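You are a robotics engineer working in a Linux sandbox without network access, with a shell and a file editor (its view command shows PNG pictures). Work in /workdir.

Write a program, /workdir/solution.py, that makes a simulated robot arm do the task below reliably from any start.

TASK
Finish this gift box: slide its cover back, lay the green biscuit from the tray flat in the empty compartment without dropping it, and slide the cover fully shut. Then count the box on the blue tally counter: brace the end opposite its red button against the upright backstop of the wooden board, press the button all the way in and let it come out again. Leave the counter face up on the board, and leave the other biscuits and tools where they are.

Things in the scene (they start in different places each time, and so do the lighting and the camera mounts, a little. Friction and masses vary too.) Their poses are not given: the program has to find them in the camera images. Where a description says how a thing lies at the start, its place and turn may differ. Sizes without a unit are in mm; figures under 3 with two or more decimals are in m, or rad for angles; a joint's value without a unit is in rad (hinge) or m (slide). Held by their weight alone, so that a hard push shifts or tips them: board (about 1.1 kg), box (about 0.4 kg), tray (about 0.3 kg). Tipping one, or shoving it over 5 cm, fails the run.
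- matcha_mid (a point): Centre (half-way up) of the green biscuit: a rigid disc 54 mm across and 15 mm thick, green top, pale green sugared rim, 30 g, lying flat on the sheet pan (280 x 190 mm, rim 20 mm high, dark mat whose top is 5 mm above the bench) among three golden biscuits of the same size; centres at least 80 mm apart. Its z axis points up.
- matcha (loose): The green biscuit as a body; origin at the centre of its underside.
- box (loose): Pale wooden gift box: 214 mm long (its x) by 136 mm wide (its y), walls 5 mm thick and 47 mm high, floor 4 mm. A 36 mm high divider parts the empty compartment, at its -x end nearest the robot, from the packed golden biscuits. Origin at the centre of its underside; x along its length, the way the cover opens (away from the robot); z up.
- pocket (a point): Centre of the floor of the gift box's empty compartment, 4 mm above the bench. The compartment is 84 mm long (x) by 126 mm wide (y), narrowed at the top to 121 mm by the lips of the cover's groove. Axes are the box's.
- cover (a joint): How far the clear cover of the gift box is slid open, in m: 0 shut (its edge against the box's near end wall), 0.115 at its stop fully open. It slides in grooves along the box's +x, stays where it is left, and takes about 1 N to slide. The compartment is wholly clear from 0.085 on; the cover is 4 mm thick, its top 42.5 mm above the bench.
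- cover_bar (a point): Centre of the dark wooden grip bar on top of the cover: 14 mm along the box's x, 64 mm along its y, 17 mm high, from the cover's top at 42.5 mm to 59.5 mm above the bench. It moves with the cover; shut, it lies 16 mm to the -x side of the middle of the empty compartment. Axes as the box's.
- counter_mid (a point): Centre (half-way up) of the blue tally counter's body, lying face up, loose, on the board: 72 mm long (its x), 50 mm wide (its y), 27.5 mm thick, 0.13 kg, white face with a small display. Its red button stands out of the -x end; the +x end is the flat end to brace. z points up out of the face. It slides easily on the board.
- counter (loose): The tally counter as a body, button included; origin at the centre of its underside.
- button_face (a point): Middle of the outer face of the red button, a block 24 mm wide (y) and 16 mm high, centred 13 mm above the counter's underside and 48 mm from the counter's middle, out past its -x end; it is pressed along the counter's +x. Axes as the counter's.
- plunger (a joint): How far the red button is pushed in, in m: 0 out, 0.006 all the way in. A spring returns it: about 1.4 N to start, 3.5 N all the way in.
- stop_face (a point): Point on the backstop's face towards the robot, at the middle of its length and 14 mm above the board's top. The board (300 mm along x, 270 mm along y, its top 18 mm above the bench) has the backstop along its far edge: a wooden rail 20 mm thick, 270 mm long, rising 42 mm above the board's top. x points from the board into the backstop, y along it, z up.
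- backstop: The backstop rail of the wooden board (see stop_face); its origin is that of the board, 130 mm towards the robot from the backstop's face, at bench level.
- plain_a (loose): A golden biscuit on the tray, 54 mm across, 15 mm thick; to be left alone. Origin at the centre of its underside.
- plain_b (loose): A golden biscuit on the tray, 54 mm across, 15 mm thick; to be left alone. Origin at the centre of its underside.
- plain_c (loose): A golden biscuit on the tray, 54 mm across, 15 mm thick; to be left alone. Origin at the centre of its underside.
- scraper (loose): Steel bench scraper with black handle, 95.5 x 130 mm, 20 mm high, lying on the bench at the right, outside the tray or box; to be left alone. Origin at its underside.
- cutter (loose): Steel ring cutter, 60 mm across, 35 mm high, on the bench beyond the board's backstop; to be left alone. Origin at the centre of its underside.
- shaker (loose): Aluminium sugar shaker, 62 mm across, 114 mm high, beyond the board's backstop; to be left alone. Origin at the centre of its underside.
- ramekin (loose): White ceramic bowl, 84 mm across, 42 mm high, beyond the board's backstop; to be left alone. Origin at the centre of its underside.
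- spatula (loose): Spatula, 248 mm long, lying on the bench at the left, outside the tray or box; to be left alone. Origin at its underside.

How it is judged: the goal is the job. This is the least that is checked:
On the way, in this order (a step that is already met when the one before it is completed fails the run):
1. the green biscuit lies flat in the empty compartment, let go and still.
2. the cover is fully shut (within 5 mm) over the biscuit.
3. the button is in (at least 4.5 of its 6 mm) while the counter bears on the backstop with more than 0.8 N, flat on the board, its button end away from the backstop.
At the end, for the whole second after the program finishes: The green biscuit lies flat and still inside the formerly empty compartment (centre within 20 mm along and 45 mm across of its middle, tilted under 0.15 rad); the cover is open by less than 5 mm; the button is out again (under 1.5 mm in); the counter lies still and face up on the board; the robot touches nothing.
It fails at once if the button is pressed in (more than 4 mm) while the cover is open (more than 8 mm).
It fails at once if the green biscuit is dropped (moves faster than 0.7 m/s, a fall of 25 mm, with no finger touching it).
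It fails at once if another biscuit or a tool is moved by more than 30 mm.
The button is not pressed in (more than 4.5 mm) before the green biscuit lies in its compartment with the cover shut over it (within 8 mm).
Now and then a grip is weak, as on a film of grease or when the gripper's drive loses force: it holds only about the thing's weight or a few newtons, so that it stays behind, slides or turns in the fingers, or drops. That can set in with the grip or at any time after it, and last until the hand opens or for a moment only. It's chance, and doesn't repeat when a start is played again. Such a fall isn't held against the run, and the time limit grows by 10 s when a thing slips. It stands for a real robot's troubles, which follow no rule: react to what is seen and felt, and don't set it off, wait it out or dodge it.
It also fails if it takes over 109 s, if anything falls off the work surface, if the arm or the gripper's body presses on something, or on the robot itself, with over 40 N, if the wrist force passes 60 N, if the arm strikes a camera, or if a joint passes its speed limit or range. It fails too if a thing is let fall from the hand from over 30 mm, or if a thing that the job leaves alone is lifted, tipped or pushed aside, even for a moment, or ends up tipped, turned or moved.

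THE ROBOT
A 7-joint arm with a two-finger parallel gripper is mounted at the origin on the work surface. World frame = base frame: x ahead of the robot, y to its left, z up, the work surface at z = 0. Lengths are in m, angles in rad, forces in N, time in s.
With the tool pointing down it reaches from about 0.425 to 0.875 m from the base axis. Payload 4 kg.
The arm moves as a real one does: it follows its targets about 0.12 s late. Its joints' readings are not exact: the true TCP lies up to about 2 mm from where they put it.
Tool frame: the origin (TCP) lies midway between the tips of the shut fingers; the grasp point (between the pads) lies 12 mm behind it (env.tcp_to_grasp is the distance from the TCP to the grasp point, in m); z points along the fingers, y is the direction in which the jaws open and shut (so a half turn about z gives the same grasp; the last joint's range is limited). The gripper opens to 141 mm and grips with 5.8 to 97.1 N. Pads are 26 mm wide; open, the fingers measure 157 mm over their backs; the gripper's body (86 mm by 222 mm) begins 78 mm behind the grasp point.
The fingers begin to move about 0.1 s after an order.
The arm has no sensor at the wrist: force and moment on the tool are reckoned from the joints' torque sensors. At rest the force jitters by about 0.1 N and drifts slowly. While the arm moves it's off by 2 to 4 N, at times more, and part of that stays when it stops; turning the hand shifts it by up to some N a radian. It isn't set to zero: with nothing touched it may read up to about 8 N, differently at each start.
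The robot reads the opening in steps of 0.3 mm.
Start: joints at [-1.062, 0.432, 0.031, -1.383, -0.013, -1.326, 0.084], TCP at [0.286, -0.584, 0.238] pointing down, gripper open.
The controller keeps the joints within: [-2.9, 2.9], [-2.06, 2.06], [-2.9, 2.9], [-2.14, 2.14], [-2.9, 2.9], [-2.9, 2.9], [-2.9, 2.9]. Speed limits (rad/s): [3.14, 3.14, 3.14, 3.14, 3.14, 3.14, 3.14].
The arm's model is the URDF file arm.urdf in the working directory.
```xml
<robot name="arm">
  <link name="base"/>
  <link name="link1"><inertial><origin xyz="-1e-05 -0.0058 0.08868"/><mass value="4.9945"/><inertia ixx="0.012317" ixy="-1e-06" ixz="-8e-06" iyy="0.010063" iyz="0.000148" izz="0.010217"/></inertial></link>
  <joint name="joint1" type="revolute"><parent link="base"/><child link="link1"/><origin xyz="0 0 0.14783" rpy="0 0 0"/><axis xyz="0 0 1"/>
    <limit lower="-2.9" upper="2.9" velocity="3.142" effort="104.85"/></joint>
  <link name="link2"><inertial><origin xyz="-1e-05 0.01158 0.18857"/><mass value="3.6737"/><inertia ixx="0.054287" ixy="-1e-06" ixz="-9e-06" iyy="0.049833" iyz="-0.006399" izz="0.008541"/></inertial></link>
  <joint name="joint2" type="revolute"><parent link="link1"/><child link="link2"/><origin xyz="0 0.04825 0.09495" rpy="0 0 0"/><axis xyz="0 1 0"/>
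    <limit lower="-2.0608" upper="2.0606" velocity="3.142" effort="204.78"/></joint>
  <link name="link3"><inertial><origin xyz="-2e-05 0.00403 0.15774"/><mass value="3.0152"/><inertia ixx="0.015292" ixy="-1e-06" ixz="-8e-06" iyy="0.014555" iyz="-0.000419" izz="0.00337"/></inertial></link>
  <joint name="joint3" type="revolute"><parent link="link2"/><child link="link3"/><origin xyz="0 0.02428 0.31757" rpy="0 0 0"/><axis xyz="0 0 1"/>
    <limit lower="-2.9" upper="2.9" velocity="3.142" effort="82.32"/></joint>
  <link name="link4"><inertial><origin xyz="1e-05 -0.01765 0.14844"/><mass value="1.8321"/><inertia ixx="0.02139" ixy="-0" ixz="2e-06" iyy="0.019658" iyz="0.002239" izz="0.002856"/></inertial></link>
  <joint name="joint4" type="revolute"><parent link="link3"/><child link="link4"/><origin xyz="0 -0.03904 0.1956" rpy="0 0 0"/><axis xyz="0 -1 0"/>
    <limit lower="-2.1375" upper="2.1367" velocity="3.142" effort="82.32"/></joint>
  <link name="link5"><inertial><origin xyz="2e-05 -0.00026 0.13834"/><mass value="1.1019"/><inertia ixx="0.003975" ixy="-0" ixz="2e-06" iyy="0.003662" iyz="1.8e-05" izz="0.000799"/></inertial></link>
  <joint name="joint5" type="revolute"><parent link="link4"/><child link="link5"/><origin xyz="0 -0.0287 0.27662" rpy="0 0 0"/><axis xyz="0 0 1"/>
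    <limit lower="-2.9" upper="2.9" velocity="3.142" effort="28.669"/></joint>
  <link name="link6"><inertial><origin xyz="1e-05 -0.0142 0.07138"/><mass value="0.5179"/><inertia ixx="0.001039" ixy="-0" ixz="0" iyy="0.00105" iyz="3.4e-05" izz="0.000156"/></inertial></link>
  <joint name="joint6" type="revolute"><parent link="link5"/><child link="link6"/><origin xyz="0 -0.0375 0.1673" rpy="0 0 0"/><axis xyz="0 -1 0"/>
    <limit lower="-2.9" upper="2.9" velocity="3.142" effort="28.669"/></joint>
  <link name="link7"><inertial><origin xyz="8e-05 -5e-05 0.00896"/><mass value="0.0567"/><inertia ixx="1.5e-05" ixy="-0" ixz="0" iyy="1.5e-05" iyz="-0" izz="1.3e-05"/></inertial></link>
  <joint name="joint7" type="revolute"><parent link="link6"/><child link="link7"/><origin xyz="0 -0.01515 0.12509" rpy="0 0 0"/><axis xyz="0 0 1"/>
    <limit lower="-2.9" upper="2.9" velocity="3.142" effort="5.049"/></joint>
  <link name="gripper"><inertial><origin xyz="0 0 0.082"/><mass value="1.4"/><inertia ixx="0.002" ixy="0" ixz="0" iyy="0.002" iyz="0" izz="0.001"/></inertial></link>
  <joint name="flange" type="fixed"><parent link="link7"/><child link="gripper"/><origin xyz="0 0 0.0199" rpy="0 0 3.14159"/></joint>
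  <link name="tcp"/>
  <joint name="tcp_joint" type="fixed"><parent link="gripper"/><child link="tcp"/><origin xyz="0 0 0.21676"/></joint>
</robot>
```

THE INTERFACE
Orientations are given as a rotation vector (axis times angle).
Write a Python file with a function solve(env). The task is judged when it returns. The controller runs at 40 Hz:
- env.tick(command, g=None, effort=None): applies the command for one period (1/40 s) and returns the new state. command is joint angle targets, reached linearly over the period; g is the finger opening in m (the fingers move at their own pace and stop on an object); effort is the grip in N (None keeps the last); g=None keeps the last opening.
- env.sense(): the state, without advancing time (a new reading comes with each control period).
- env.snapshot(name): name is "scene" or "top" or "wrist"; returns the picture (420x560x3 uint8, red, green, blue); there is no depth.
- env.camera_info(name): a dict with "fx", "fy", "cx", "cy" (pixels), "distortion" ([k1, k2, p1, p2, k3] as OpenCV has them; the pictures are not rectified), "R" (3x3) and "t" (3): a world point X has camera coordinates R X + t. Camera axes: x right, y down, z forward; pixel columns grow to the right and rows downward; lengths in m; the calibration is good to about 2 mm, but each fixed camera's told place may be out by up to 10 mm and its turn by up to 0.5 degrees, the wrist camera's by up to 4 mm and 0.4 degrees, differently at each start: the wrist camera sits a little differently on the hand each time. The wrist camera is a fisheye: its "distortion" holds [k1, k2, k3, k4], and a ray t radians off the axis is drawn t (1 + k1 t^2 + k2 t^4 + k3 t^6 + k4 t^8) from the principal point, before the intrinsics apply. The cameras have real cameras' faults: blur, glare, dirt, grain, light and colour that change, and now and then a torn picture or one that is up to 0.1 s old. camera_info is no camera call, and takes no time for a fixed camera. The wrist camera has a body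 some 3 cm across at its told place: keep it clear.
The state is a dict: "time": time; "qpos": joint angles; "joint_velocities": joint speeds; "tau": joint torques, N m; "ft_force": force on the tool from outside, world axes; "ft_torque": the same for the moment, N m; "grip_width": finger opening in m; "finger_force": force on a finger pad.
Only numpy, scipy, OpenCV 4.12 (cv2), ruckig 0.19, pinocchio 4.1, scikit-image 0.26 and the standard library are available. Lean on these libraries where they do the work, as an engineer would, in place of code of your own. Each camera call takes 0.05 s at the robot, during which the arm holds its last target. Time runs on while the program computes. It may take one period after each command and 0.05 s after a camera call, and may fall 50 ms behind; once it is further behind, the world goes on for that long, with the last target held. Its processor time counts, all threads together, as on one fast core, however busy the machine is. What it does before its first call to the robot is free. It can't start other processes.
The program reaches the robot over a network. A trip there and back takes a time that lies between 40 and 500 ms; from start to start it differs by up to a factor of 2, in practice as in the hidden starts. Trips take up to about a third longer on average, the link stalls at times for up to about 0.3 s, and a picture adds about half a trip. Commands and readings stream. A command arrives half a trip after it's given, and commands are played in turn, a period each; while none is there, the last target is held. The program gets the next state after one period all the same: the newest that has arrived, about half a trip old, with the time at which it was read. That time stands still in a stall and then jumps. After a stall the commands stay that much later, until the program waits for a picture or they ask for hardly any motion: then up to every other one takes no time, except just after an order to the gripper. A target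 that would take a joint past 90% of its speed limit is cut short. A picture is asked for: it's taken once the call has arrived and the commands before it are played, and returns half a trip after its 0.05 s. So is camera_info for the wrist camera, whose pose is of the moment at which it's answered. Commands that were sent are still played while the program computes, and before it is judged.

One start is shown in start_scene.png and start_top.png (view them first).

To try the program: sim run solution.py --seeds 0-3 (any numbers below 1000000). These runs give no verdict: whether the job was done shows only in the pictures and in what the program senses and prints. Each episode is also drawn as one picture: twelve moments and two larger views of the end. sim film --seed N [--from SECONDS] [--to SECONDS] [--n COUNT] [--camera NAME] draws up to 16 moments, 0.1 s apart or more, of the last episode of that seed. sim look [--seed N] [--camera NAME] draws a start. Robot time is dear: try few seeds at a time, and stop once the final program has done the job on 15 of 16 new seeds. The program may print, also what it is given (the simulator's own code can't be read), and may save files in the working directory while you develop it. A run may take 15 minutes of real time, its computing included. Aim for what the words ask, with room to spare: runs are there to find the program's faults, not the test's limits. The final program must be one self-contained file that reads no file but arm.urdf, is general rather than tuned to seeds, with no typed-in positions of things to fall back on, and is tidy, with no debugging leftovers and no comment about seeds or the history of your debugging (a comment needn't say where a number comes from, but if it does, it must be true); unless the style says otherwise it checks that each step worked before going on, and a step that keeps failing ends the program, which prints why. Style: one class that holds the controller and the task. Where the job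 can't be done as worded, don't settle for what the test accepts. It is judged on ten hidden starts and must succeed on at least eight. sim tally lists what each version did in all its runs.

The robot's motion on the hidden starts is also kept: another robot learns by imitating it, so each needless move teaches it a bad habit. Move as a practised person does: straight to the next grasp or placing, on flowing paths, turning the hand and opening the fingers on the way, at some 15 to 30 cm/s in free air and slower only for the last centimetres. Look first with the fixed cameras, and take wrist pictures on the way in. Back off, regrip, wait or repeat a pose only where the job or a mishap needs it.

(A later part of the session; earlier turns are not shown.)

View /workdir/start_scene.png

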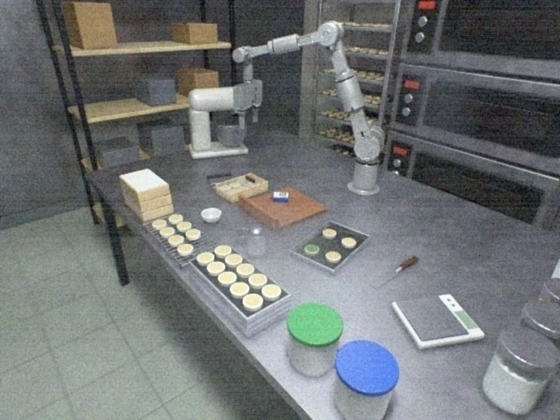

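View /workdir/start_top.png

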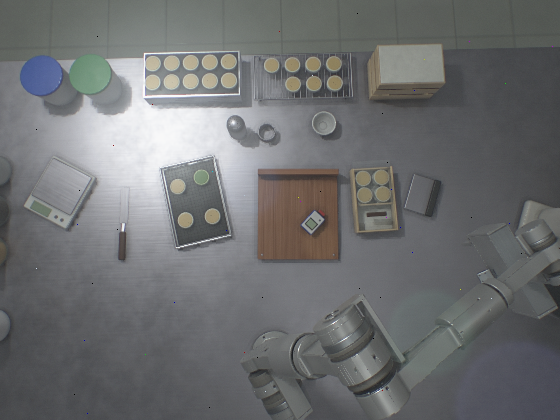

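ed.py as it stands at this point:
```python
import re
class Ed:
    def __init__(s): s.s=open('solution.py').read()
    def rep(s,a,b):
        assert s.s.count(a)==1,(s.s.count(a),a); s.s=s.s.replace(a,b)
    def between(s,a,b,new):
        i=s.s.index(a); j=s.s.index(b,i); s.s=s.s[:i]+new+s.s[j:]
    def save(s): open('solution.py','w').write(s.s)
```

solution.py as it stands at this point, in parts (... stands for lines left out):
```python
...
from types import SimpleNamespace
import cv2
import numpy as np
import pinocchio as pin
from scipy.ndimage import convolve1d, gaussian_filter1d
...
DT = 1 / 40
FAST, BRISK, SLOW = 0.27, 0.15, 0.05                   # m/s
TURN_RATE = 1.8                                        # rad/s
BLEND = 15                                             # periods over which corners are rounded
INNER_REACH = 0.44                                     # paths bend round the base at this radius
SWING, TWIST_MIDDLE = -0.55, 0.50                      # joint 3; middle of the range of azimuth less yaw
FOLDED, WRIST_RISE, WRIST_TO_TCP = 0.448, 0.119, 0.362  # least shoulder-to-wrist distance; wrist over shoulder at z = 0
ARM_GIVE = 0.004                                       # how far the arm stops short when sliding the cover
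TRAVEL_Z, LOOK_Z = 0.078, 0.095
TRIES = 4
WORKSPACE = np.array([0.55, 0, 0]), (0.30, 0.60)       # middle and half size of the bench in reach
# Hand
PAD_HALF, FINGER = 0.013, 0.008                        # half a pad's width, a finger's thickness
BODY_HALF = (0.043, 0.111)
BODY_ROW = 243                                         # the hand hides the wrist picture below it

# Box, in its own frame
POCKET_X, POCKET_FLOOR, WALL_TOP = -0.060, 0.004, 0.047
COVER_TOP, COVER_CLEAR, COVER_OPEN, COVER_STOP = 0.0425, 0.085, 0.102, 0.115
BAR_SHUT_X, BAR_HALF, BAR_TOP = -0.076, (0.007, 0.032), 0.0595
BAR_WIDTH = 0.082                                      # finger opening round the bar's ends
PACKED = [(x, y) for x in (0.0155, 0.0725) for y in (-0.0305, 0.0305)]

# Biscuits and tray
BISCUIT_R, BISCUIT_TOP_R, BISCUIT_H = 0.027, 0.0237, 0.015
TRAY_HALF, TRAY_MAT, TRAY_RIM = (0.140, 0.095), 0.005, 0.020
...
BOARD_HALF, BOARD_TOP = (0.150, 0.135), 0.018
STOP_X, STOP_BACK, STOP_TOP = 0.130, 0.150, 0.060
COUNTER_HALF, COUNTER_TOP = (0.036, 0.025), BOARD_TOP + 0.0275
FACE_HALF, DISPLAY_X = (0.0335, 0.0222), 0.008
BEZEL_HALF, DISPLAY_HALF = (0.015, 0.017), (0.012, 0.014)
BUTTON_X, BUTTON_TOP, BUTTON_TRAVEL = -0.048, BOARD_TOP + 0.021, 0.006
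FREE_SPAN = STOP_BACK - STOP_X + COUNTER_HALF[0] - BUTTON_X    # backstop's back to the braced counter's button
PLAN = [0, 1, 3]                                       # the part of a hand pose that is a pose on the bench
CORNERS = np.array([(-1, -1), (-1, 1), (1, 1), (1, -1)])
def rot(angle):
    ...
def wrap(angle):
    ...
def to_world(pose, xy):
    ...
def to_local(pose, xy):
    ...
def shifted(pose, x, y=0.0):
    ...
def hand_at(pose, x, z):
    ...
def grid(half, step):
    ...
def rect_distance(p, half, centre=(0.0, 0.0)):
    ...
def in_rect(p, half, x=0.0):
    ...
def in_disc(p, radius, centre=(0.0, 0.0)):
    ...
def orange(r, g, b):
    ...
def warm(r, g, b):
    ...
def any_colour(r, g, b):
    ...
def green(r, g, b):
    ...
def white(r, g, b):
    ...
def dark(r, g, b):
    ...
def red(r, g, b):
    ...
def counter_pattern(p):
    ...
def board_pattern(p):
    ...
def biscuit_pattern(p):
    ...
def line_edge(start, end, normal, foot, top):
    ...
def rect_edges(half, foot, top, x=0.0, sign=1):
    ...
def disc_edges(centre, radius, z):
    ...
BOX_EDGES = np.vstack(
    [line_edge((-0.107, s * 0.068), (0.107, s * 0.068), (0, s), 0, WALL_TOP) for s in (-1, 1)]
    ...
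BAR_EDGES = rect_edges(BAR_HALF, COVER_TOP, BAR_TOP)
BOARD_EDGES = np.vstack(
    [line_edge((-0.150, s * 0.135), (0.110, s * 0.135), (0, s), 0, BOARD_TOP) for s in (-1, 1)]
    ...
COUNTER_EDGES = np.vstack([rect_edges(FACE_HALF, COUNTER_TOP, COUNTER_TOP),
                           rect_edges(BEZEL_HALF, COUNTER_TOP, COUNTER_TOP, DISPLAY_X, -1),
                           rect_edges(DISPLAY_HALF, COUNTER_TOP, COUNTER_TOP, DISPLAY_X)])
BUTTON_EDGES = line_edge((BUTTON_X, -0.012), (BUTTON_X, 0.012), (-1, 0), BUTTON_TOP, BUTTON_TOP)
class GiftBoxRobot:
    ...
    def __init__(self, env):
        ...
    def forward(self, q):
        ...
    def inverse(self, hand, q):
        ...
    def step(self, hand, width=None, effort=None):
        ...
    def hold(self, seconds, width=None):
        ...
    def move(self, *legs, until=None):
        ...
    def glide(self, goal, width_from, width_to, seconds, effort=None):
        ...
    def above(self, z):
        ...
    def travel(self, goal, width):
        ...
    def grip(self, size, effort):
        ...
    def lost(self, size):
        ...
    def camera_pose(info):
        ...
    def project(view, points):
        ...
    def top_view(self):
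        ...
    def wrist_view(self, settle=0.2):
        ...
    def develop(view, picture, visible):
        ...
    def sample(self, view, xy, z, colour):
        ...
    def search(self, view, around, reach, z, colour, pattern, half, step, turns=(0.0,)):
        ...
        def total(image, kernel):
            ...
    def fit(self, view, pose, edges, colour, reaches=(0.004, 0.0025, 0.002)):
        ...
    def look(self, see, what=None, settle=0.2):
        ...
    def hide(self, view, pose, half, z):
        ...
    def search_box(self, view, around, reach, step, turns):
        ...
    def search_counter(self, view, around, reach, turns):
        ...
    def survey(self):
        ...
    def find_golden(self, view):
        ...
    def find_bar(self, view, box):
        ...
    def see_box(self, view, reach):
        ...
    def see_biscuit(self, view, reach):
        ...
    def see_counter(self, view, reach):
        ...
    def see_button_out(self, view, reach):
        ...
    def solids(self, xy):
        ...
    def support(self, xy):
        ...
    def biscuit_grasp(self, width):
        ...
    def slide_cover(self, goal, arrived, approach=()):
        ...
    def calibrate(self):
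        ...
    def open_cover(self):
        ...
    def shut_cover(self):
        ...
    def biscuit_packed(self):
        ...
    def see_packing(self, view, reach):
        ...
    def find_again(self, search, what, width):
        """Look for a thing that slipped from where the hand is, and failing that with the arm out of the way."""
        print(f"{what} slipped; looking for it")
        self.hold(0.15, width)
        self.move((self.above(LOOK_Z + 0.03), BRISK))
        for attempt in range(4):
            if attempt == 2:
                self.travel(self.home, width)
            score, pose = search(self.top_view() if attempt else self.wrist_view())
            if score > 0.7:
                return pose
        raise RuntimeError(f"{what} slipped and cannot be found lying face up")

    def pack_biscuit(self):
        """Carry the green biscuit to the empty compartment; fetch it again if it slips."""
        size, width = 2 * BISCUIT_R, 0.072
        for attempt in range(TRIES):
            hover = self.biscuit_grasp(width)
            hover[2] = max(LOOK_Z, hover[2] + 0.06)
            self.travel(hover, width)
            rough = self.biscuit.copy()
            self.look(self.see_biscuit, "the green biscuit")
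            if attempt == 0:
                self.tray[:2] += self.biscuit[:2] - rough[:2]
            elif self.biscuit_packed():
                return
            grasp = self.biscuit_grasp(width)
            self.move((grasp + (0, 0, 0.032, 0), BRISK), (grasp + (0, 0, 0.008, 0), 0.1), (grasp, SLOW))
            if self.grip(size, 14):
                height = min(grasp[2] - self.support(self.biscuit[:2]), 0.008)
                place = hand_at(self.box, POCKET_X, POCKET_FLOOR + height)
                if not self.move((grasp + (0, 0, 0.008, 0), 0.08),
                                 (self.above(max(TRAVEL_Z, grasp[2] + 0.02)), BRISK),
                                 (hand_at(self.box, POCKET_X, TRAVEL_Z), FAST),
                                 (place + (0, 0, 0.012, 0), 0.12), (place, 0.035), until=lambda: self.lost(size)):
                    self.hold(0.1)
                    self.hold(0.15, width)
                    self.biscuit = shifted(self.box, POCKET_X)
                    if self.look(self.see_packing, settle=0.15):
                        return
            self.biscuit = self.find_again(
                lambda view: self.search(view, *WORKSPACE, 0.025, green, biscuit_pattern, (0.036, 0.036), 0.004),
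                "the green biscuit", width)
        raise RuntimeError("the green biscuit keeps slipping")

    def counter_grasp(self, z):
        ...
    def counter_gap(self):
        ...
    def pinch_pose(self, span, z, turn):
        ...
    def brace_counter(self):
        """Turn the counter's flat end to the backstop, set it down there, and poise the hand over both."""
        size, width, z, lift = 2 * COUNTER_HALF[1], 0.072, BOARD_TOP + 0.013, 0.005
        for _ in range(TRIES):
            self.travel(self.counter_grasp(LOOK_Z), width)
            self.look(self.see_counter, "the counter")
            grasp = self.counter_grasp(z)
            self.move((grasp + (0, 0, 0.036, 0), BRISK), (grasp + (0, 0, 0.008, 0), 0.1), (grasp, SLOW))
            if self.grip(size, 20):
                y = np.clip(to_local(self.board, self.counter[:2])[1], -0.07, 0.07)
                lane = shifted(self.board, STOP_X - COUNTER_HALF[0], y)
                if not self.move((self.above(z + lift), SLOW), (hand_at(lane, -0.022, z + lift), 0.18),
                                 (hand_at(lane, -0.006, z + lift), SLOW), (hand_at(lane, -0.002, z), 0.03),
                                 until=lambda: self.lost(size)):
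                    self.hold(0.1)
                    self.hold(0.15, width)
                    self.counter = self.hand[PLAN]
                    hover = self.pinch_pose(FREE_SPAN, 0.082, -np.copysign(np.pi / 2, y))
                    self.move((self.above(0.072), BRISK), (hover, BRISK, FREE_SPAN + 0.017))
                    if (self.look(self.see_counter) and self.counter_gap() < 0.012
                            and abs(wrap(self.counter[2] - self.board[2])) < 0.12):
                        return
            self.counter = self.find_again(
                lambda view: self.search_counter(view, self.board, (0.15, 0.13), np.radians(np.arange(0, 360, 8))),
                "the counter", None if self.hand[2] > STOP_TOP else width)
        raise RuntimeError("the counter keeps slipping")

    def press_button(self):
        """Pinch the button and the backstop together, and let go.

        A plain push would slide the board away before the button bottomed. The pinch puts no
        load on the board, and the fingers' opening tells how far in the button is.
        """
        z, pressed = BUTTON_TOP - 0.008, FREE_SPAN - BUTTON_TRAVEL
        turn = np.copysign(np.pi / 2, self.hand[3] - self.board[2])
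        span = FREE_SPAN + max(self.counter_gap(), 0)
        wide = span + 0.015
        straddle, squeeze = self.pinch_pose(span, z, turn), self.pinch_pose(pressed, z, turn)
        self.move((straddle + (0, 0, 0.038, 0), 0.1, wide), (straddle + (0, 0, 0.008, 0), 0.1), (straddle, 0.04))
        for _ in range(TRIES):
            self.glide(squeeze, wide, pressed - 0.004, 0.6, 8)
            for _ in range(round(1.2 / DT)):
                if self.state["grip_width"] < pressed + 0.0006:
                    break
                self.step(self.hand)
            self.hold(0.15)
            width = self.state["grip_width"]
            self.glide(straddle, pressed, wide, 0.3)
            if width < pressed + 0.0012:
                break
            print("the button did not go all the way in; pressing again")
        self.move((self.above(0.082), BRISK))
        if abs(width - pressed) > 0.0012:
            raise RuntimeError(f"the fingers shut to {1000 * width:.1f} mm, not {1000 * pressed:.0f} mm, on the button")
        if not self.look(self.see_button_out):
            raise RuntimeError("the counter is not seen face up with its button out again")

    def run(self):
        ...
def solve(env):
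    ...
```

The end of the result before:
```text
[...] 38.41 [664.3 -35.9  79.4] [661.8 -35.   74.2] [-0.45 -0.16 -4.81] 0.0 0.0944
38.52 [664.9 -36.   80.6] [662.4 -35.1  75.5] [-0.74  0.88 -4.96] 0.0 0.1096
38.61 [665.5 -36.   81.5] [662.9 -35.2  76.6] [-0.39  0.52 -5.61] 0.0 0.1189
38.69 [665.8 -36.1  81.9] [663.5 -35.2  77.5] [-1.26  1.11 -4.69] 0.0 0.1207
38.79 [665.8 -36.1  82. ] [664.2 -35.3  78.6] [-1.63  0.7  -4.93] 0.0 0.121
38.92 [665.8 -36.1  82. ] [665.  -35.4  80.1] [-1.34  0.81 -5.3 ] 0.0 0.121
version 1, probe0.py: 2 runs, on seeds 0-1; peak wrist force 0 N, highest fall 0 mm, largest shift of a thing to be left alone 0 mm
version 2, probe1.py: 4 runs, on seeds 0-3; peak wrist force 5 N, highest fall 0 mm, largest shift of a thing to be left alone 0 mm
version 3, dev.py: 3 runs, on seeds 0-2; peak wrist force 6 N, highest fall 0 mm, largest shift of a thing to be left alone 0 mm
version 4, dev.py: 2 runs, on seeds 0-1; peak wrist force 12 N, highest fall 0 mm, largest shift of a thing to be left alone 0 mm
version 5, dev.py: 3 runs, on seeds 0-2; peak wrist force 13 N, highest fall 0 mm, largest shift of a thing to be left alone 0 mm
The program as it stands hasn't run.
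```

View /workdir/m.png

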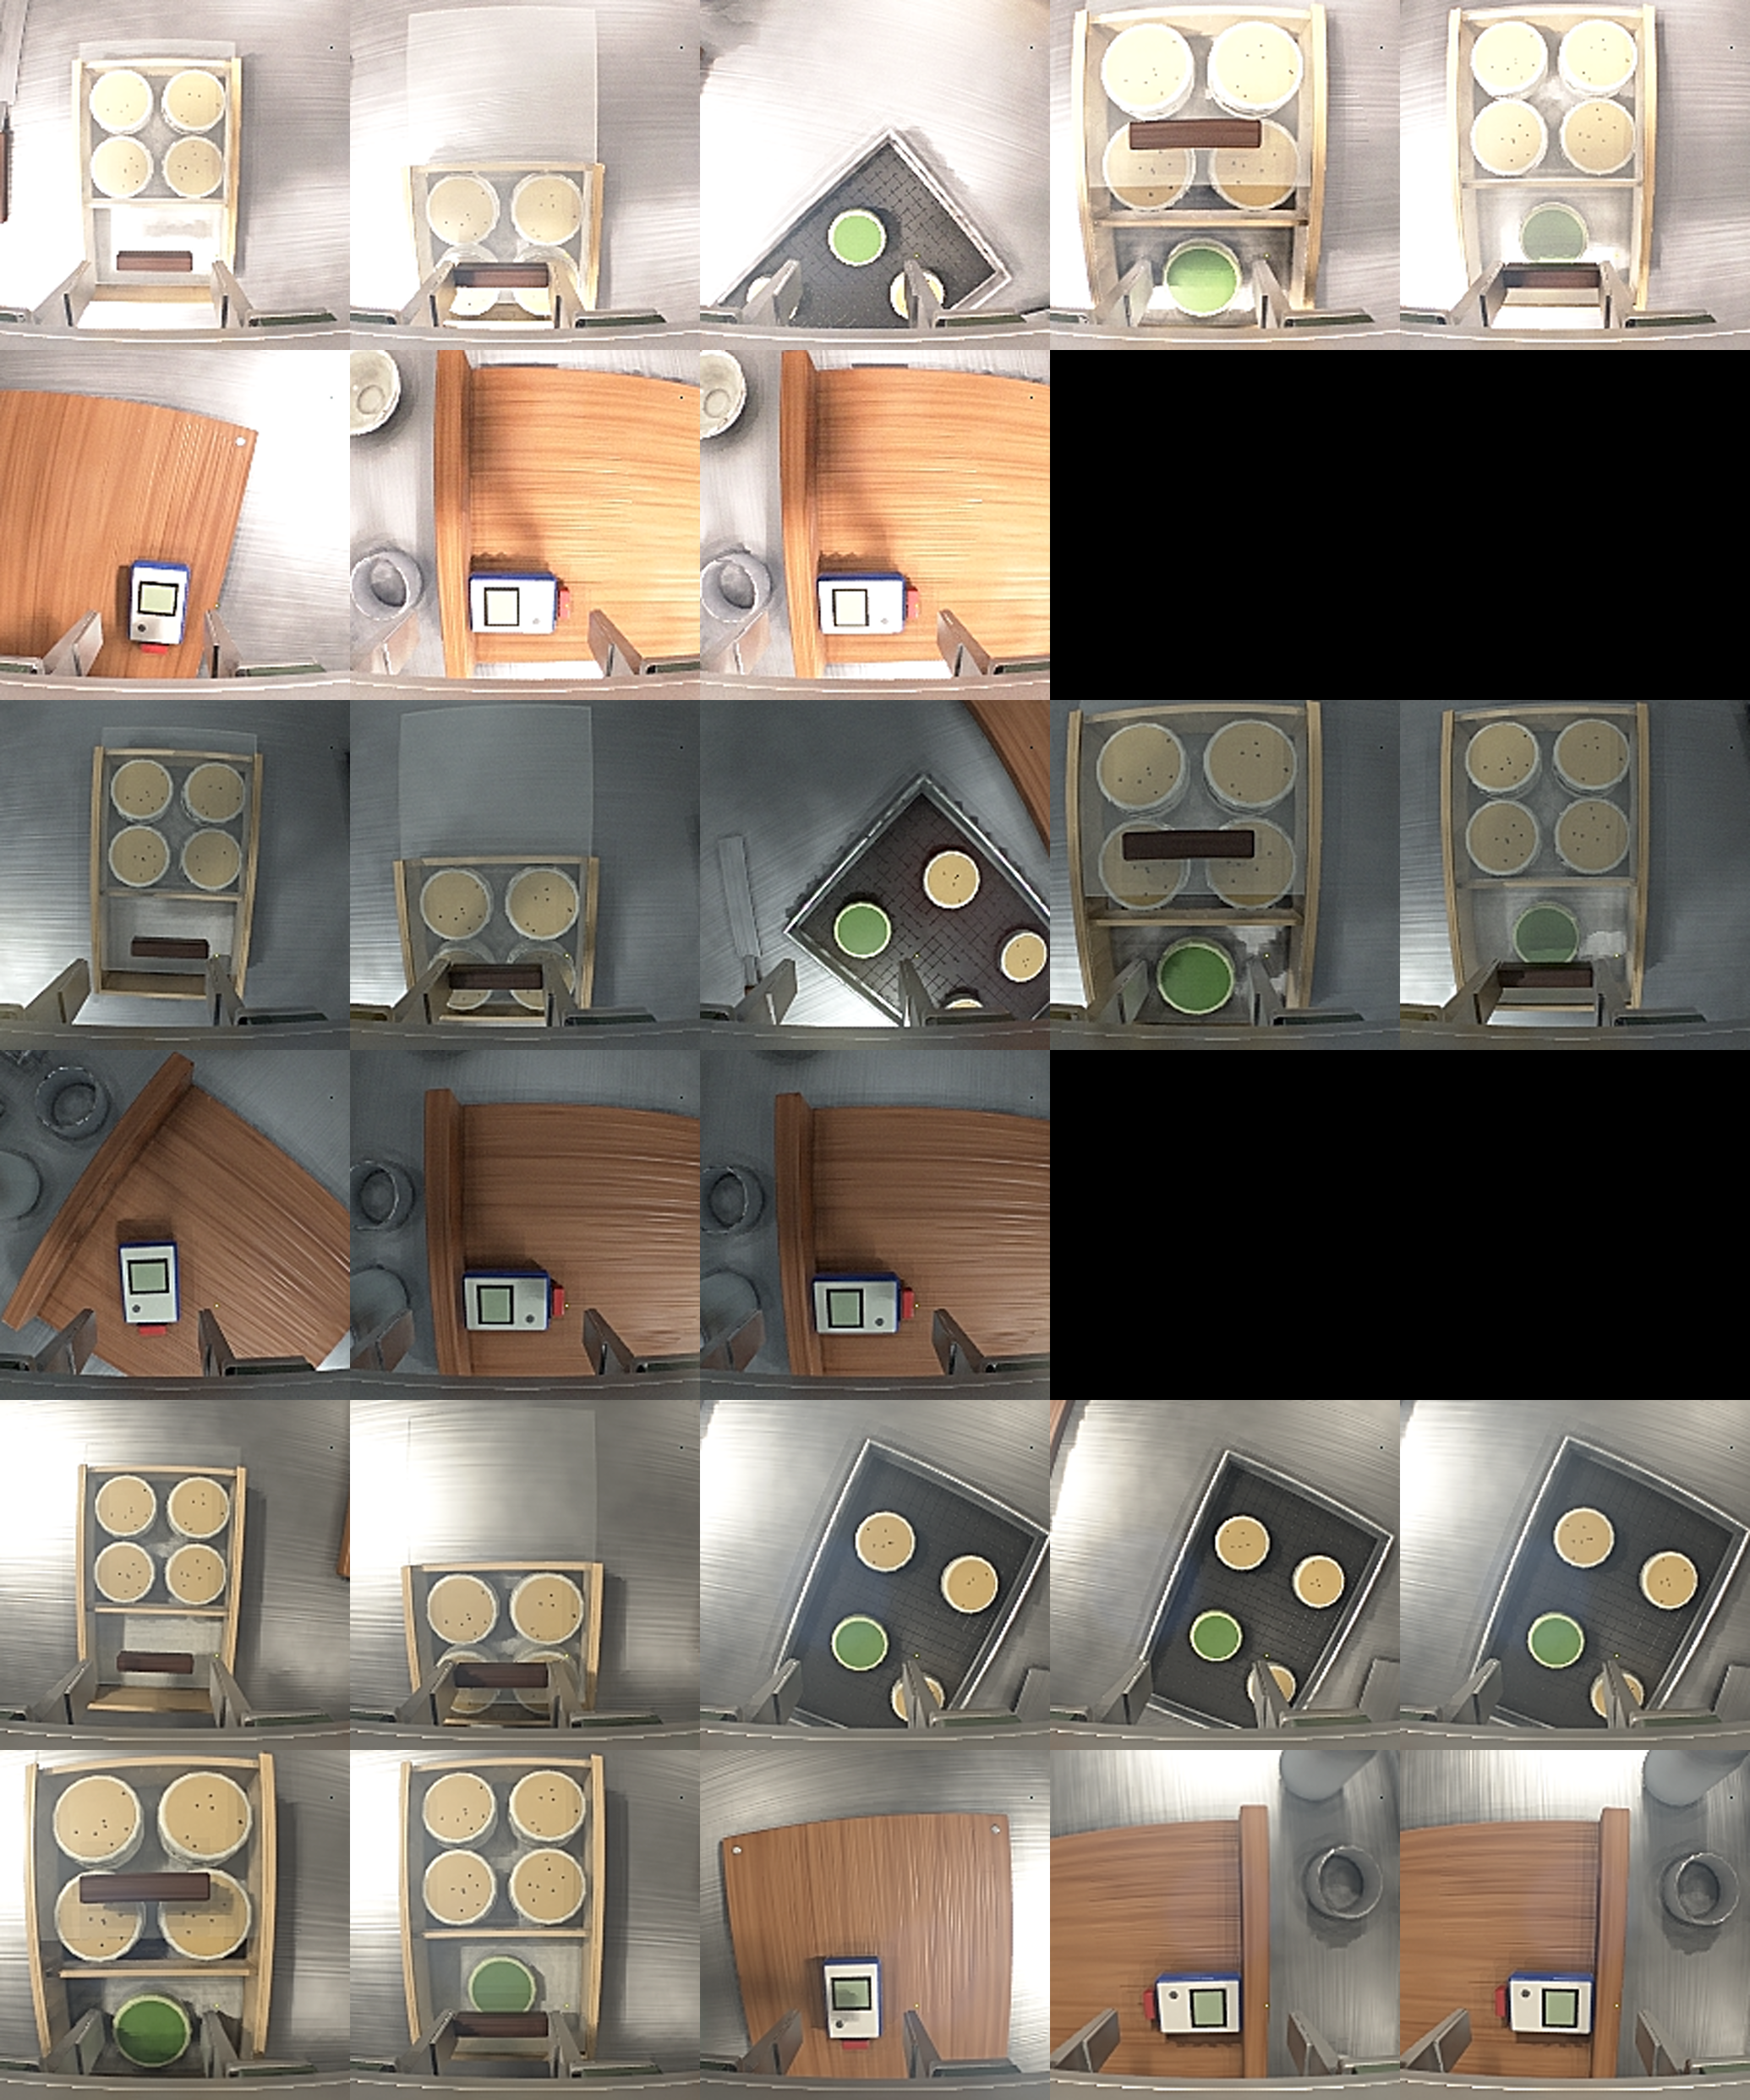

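```bash
cd /workdir; python - <<'E'
from ed import Ed
e=Ed()
e.rep("0.085, 0.102, 0.115","0.085, 0.100, 0.115")
e.rep("""(hand_at(lane, -0.022, z + lift), 0.18),
                                 (hand_at(lane, -0.006, z + lift), SLOW), (hand_at(lane, -0.002, z), 0.03),""","""(hand_at(lane, -0.024, z + lift), 0.18),
                                 (hand_at(lane, -0.009, z + lift), SLOW), (hand_at(lane, -0.0035, z), 0.03),""")
e.rep("BUTTON_TOP - 0.008","BUTTON_TOP - 0.0072")
e.rep("self.counter_gap() < 0.012","self.counter_gap() < 0.014")
e.rep("        self.hold(0.15, width)\n        self.move((self.above(LOOK_Z + 0.03), BRISK))","        self.hold(0.15, min(self.state[\"grip_width\"] + 0.012, width))\n        self.move((self.above(LOOK_Z + 0.03), BRISK))")
e.rep("None if self.hand[2] > STOP_TOP else width","width")
e.save()
E
cat solution.py wrap.py > dev.py; sim run dev.py --seeds 6,9,11,38,45,47 | cut -c1-210
```

```text
seed 6: ran (39.98 s, 0.86 s of it while the program computed)
  peaks (forces smoothed over 0.04 s; joint_speed as a share of its limit): {'wrist_N': 13.69, 'joint_speed': 0.58}
  printed:
    0.1 survey
    0.5 open_cover
      5.8 see_box True [0.92, 0.73, 0.8, 0.77, 0.91] (array([0.405 , 0.3673, 0.0635]), 0.0144)
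      grip True 0.063984 5.994261726737022
      9.5 see_box True [0.56, 0.79, 0.66, 0.71] (array([0.4046, 0.3676, 0.0738]), 0.105)
      calib 0.0164
    9.7 pack_biscuit
      13.5 see_biscuit True [0.96, 0.96, 1.0] (array([ 0.6193, -0.2937,  0.    ]), array([ 0.1654, -0.6769]))
      grip True 0.053663999999999996 14.045372307300568
      20.6 see_box True [0.7, 0.68, 0.86, 1.0] (array([0.4044, 0.3678, 0.0688]), 0.1061)
      20.6 see_biscuit True [0.89, 0.89, 1.0] (array([0.3443, 0.3643, 0.0738]), array([-0.0603,  0.0006]))
    20.6 shut_cover
      grip True 0.06372599999999999 5.99776066839695
      25.3 see_box True [0.76, 0.76, 0.64, 0.92] (array([0.4068, 0.3667, 0.0682]), -0.0044)
      calib 0.0166
    25.5 brace_counter
      28.4 see_counter True [0.8, 1.0, 0.55, 1.0] (array([ 0.5157,  0.1105, -2.8823]), array([ 0.56  ,  0.0823, -0.0464]), 0.1395, array([-0.0068, -0.0008]))
      grip True 0.049794 19.99858170747757
      34.9 see_counter True [0.84, 1.0, 0.75, 0.9] (array([ 0.6523,  0.1043, -0.0411]), array([ 0.5593,  0.0848, -0.0463]), 0.0021, array([-0.0001, -0.0068]))
    34.9 press_button
      glide 0.10939199999999999 0.0
      glide 0.097782 7.995793372392654
      38.5 see_counter True [0.84, 1.0, 0.76, 0.78] (array([ 0.6544,  0.1047, -0.0375]), array([ 0.5591,  0.0856, -0.044 ]), -0.0004, array([-0.0007, -0.0029]))
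    DONE
    key 9195
seed 9: ran (37.15 s, 0.86 s of it while the program computed)
  peaks (forces smoothed over 0.04 s; joint_speed as a share of its limit): {'wrist_N': 11.57, 'joint_speed': 0.58}
  printed:
    0.1 survey
    0.3 open_cover
      5.7 see_box True [0.78, 0.84, 0.94, 0.7, 0.97] (array([0.4522, 0.4278, 0.0634]), 0.004)
      grip True 0.063984 6.109281107783318
      9.3 see_box True [0.54, 0.81, 0.58, 0.5] (array([0.4526, 0.4278, 0.0833]), 0.1055)
      calib 0.0155
    9.5 pack_biscuit
      13.0 see_biscuit True [0.97, 0.97, 1.0] (array([ 0.4058, -0.1835,  0.    ]), array([-0.0975, -0.6078]))
      grip True 0.05443799999999999 0.0854321988299489
      19.3 see_box True [0.81, 0.92, 0.79, 1.0] (array([0.4522, 0.4296, 0.0731]), 0.105)
      19.3 see_biscuit True [0.79, 0.79, 1.0] (array([0.3916, 0.425 , 0.0833]), array([-0.0608, -0.0002]))
    19.3 shut_cover
      grip True 0.063984 6.016075238585472
      23.9 see_box True [0.93, 0.92, 0.62, 0.52] (array([0.4525, 0.4291, 0.071 ]), -0.001)
      calib 0.0163
    24.1 brace_counter
      26.5 see_counter True [0.84, 1.0, 0.73, 1.0] (array([ 0.5229,  0.1205, -1.521 ]), array([0.4754, 0.0906, 0.0361]), 0.0455, array([ 0.0043, -0.008 ]))
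      grip True 0.049794 20.00547856092453
      32.2 see_counter True [0.86, 1.0, 0.78, 1.0] (array([0.5634, 0.1207, 0.0394]), array([0.4754, 0.091 , 0.0353]), 0.005, array([ 0.0013, -0.0091]))
    32.2 press_button
      glide 0.10810199999999999 0.22280273908108938
      glide 0.09803999999999999 3.6484981700778008
      35.7 see_counter True [0.87, 1.0, 0.78, 0.99] (array([0.5681, 0.1211, 0.0406]), array([0.4747, 0.0912, 0.0373]), -0.0004, array([-0.0004, -0.0018]))
    DONE
    key 9656
seed 11: ran (35.04 s, 0.84 s of it while the program computed)
  peaks (forces smoothed over 0.04 s; joint_speed as a share of its limit): {'wrist_N': 14.07, 'joint_speed': 0.58}
  printed:
    0.1 survey
    0.3 open_cover
      2.6 see_box True [0.89, 0.81, 0.85, 0.61, 0.72] (array([ 0.44  , -0.3808,  0.0588]), 0.012)
      grip True 0.064242 0.2649374585598707
      6.1 see_box True [0.63, 0.77, 0.56, 0.61] (array([ 0.4402, -0.3818,  0.0794]), 0.1023)
      calib 0.0154
    6.3 pack_biscuit
      10.5 see_biscuit True [0.96, 0.96, 0.67] (array([0.4009, 0.4334, 0.    ]), array([0.0255, 0.8133]))
      grip True 0.05443799999999999 0.014297085581347346
      17.6 see_box True [0.69, 0.88, 0.88, 0.91] (array([ 0.4394, -0.3805,  0.0692]), 0.0989)
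      17.6 see_biscuit True [0.86, 0.86, 0.59] (array([ 0.3834, -0.3834,  0.0794]), array([-0.056,  0.001]))
    17.6 shut_cover
      grip True 0.064242 0.6318614445626736
      22.1 see_box True [0.84, 0.78, 0.67, 0.64] (array([ 0.4416, -0.3813,  0.0706]), -0.0029)
      calib 0.0163
    22.3 brace_counter
      25.0 see_counter True [0.85, 1.0, 0.74, 0.83] (array([ 0.5773, -0.0222, -0.7968]), array([ 0.5802,  0.0019, -0.1179]), 0.0941, array([0.0097, 0.0111]))
      grip True 0.049794 13.674134016036987
      30.1 see_counter True [0.82, 0.96, 0.77, 0.6] (array([ 0.6685, -0.0345, -0.1314]), array([ 0.5886, -0.0038, -0.103 ]), 0.0113, array([-0.0015,  0.006 ]))
    30.1 press_button
      glide 0.10939199999999999 0.8858830668032169
      glide 0.09984599999999999 1.4819733425974846
      33.6 see_counter True [0.82, 0.99, 0.78, 0.59] (array([ 0.6808, -0.0344, -0.1269]), array([ 0.594 , -0.004 , -0.0985]), 0.0046, array([ 0.0001, -0.0025]))
    DONE
    key 6250
seed 38: ran (35.68 s, 0.88 s of it while the program computed)
  peaks (forces smoothed over 0.04 s; joint_speed as a share of its limit): {'wrist_N': 12.25, 'joint_speed': 0.58}
  printed:
    0.1 survey
    0.4 open_cover
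      2.9 see_box True [0.91, 0.91, 0.93, 0.77, 0.76] (array([ 0.4696, -0.3507, -0.0237]), 0.0017)
      grip True 0.064242 1.1069682240486145
      6.7 see_box True [0.69, 0.87, 0.55, 0.92] (array([ 0.4697, -0.3487, -0.0151]), 0.102)
      calib 0.017
    6.9 pack_biscuit
      10.8 see_biscuit True [0.97, 0.97, 0.96] (array([0.56  , 0.3486, 0.    ]), array([0.0798, 0.6977]))
      grip True 0.053663999999999996 14.046694189310074
      17.8 see_box True [0.88, 0.86, 0.67, 1.0] (array([ 0.4696, -0.3501, -0.0221]), 0.1036)
      17.8 see_biscuit True [0.9, 0.9, 1.0] (array([ 0.4075, -0.3463, -0.0151]), array([-0.0621,  0.0025]))
    17.8 shut_cover
      grip True 0.064242 0.4024192504584789
      22.4 see_box True [0.94, 0.91, 0.59, 0.87] (array([ 0.4696, -0.3516, -0.021 ]), -0.0022)
      calib 0.0174
    22.6 brace_counter
      25.1 see_counter True [0.86, 1.0, 0.71, 0.81] (array([ 0.5353, -0.0451, -1.2291]), array([ 0.456 , -0.0699,  0.0023]), 0.0146, array([ 0.0009, -0.0084]))
      grip True 0.049794 17.598335444927216
      30.7 see_counter True [0.89, 1.0, 0.74, 0.9] (array([ 0.5472, -0.0427,  0.0196]), array([ 0.4564, -0.0704,  0.0013]), 0.0032, array([-0.0024, -0.0068]))
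    30.7 press_button
      glide 0.10939199999999999 0.0
      glide 0.097782 7.991361692547798
      34.2 see_counter True [0.86, 1.0, 0.76, 0.87] (array([ 0.5499, -0.0428,  0.0065]), array([ 0.4556, -0.0698,  0.0041]), -0.0004, array([-0.0007, -0.0028]))
    DONE
    key 1569
seed 45: ran (27.52 s, 0.93 s of it while the program computed)
  peaks (forces smoothed over 0.04 s; joint_speed as a share of its limit): {'wrist_N': 12.85, 'joint_speed': 0.43}
  printed:
    0.1 survey
    0.3 open_cover
      3.2 see_box True [0.94, 0.85, 0.9, 0.87, 0.78] (array([ 0.4147, -0.234 , -0.0357]), 0.0155)
      grip True 0.063984 6.178059205412865
      6.8 see_box True [0.63, 0.8, 0.71, 1.0] (array([ 0.4153, -0.2347, -0.0213]), 0.0992)
      calib 0.0178
    7.0 pack_biscuit
      10.7 see_biscuit True [0.94, 0.94, 0.71] (array([0.5668, 0.428 , 0.    ]), array([0.1374, 0.6656]))
      grip True 0.05443799999999999 0.2632332220673561
      17.7 see_box True [0.82, 0.85, 0.87, 1.0] (array([ 0.4148, -0.2366, -0.0245]), 0.1001)
      17.7 see_biscuit True [0.88, 0.88, 0.65] (array([ 0.3579, -0.2329, -0.0213]), array([-0.0569,  0.0023]))
    17.7 shut_cover
      grip True 0.063984 5.998563766479492
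      22.3 see_box True [0.86, 0.77, 0.74, 0.57] (array([ 0.4163, -0.2379, -0.021 ]), -0.0025)
      calib 0.0179
    22.5 brace_counter
      25.2 see_counter False [0.81, 1.0, 0.65, 0.32] (array([ 0.5108,  0.1255, -1.0647]), array([0.58  , 0.066 , 0.0524]), 0.16, array([0., 0.]))
      25.6 see_counter False [0.79, 1.0, 0.65, 0.33] (array([ 0.5108,  0.1255, -1.0647]), array([0.58  , 0.066 , 0.0524]), 0.16, array([0., 0.]))
      26.0 see_counter False [0.79, 1.0, 0.65, 0.33] (array([ 0.5108,  0.1255, -1.0647]), array([0.58  , 0.066 , 0.0524]), 0.16, array([0., 0.]))
    STOPPED the wrist camera cannot make out the counter
    key 2543
seed 47: ran (36.63 s, 0.84 s of it while the program computed)
  peaks (forces smoothed over 0.04 s; joint_speed as a share of its limit): {'wrist_N': 13.2, 'joint_speed': 0.58}
  printed:
    0.1 survey
    0.4 open_cover
      3.2 see_box True [0.81, 0.84, 0.78, 0.8, 0.54] (array([ 0.5886, -0.3805, -0.0479]), 0.0301)
      grip True 0.063984 6.169747710227966
      6.7 see_box True [0.65, 0.63, 0.6, 0.54] (array([ 0.5897, -0.3792, -0.0329]), 0.1038)
      calib 0.0173
    6.9 pack_biscuit
      11.1 see_biscuit True [0.96, 0.96, 0.54] (array([0.5552, 0.3949, 0.    ]), array([-0.0599,  0.772 ]))
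      grip True 0.053663999999999996 14.01143565773964
      18.0 see_box True [0.81, 0.61, 0.72, 1.0] (array([ 0.5892, -0.3805, -0.036 ]), 0.1032)
      18.0 see_biscuit True [0.93, 0.93, 0.87] (array([ 0.5309, -0.3751, -0.0329]), array([-0.0585,  0.0034]))
    18.0 shut_cover
      grip True 0.06372599999999999 6.006659120321274
      22.6 see_box True [0.9, 0.73, 0.7, 0.59] (array([ 0.5891, -0.3821, -0.0429]), 0.0014)
      calib 0.0182
    22.8 brace_counter
      25.7 see_counter True [0.8, 0.99, 0.68, 0.66] (array([ 0.6255,  0.0334, -1.4582]), array([ 0.553 ,  0.0502, -0.1002]), 0.0201, array([ 0.01  , -0.0055]))
      grip True 0.049794 20.017224848270416
      31.6 see_counter True [0.89, 0.98, 0.74, 0.68] (array([ 0.6378,  0.0356, -0.0994]), array([ 0.5544,  0.0517, -0.0921]), 0.0094, array([0.0035, 0.0121]))
    31.6 press_button
      glide 0.11248799999999999 0.5211584642529488
      glide 0.09803999999999999 4.759432151913643
      35.1 see_counter True [0.83, 0.98, 0.74, 0.68] (array([ 0.6478,  0.0354, -0.1076]), array([ 0.5541,  0.0521, -0.0938]), -0.0008, array([ 0.0003, -0.0012]))
    DONE
    key 2654
seed 6 drawn, picture: /workdir/pics/film_20_6.png
seed 9 drawn, picture: /workdir/pics/film_20_9.png
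seed 11 drawn, picture: /workdir/pics/film_20_11.png
seed 38 drawn, picture: /workdir/pics/film_20_38.png
seed 45 drawn, picture: /workdir/pics/film_20_45.png
seed 47 drawn, picture: /workdir/pics/film_20_47.png
6 run
```

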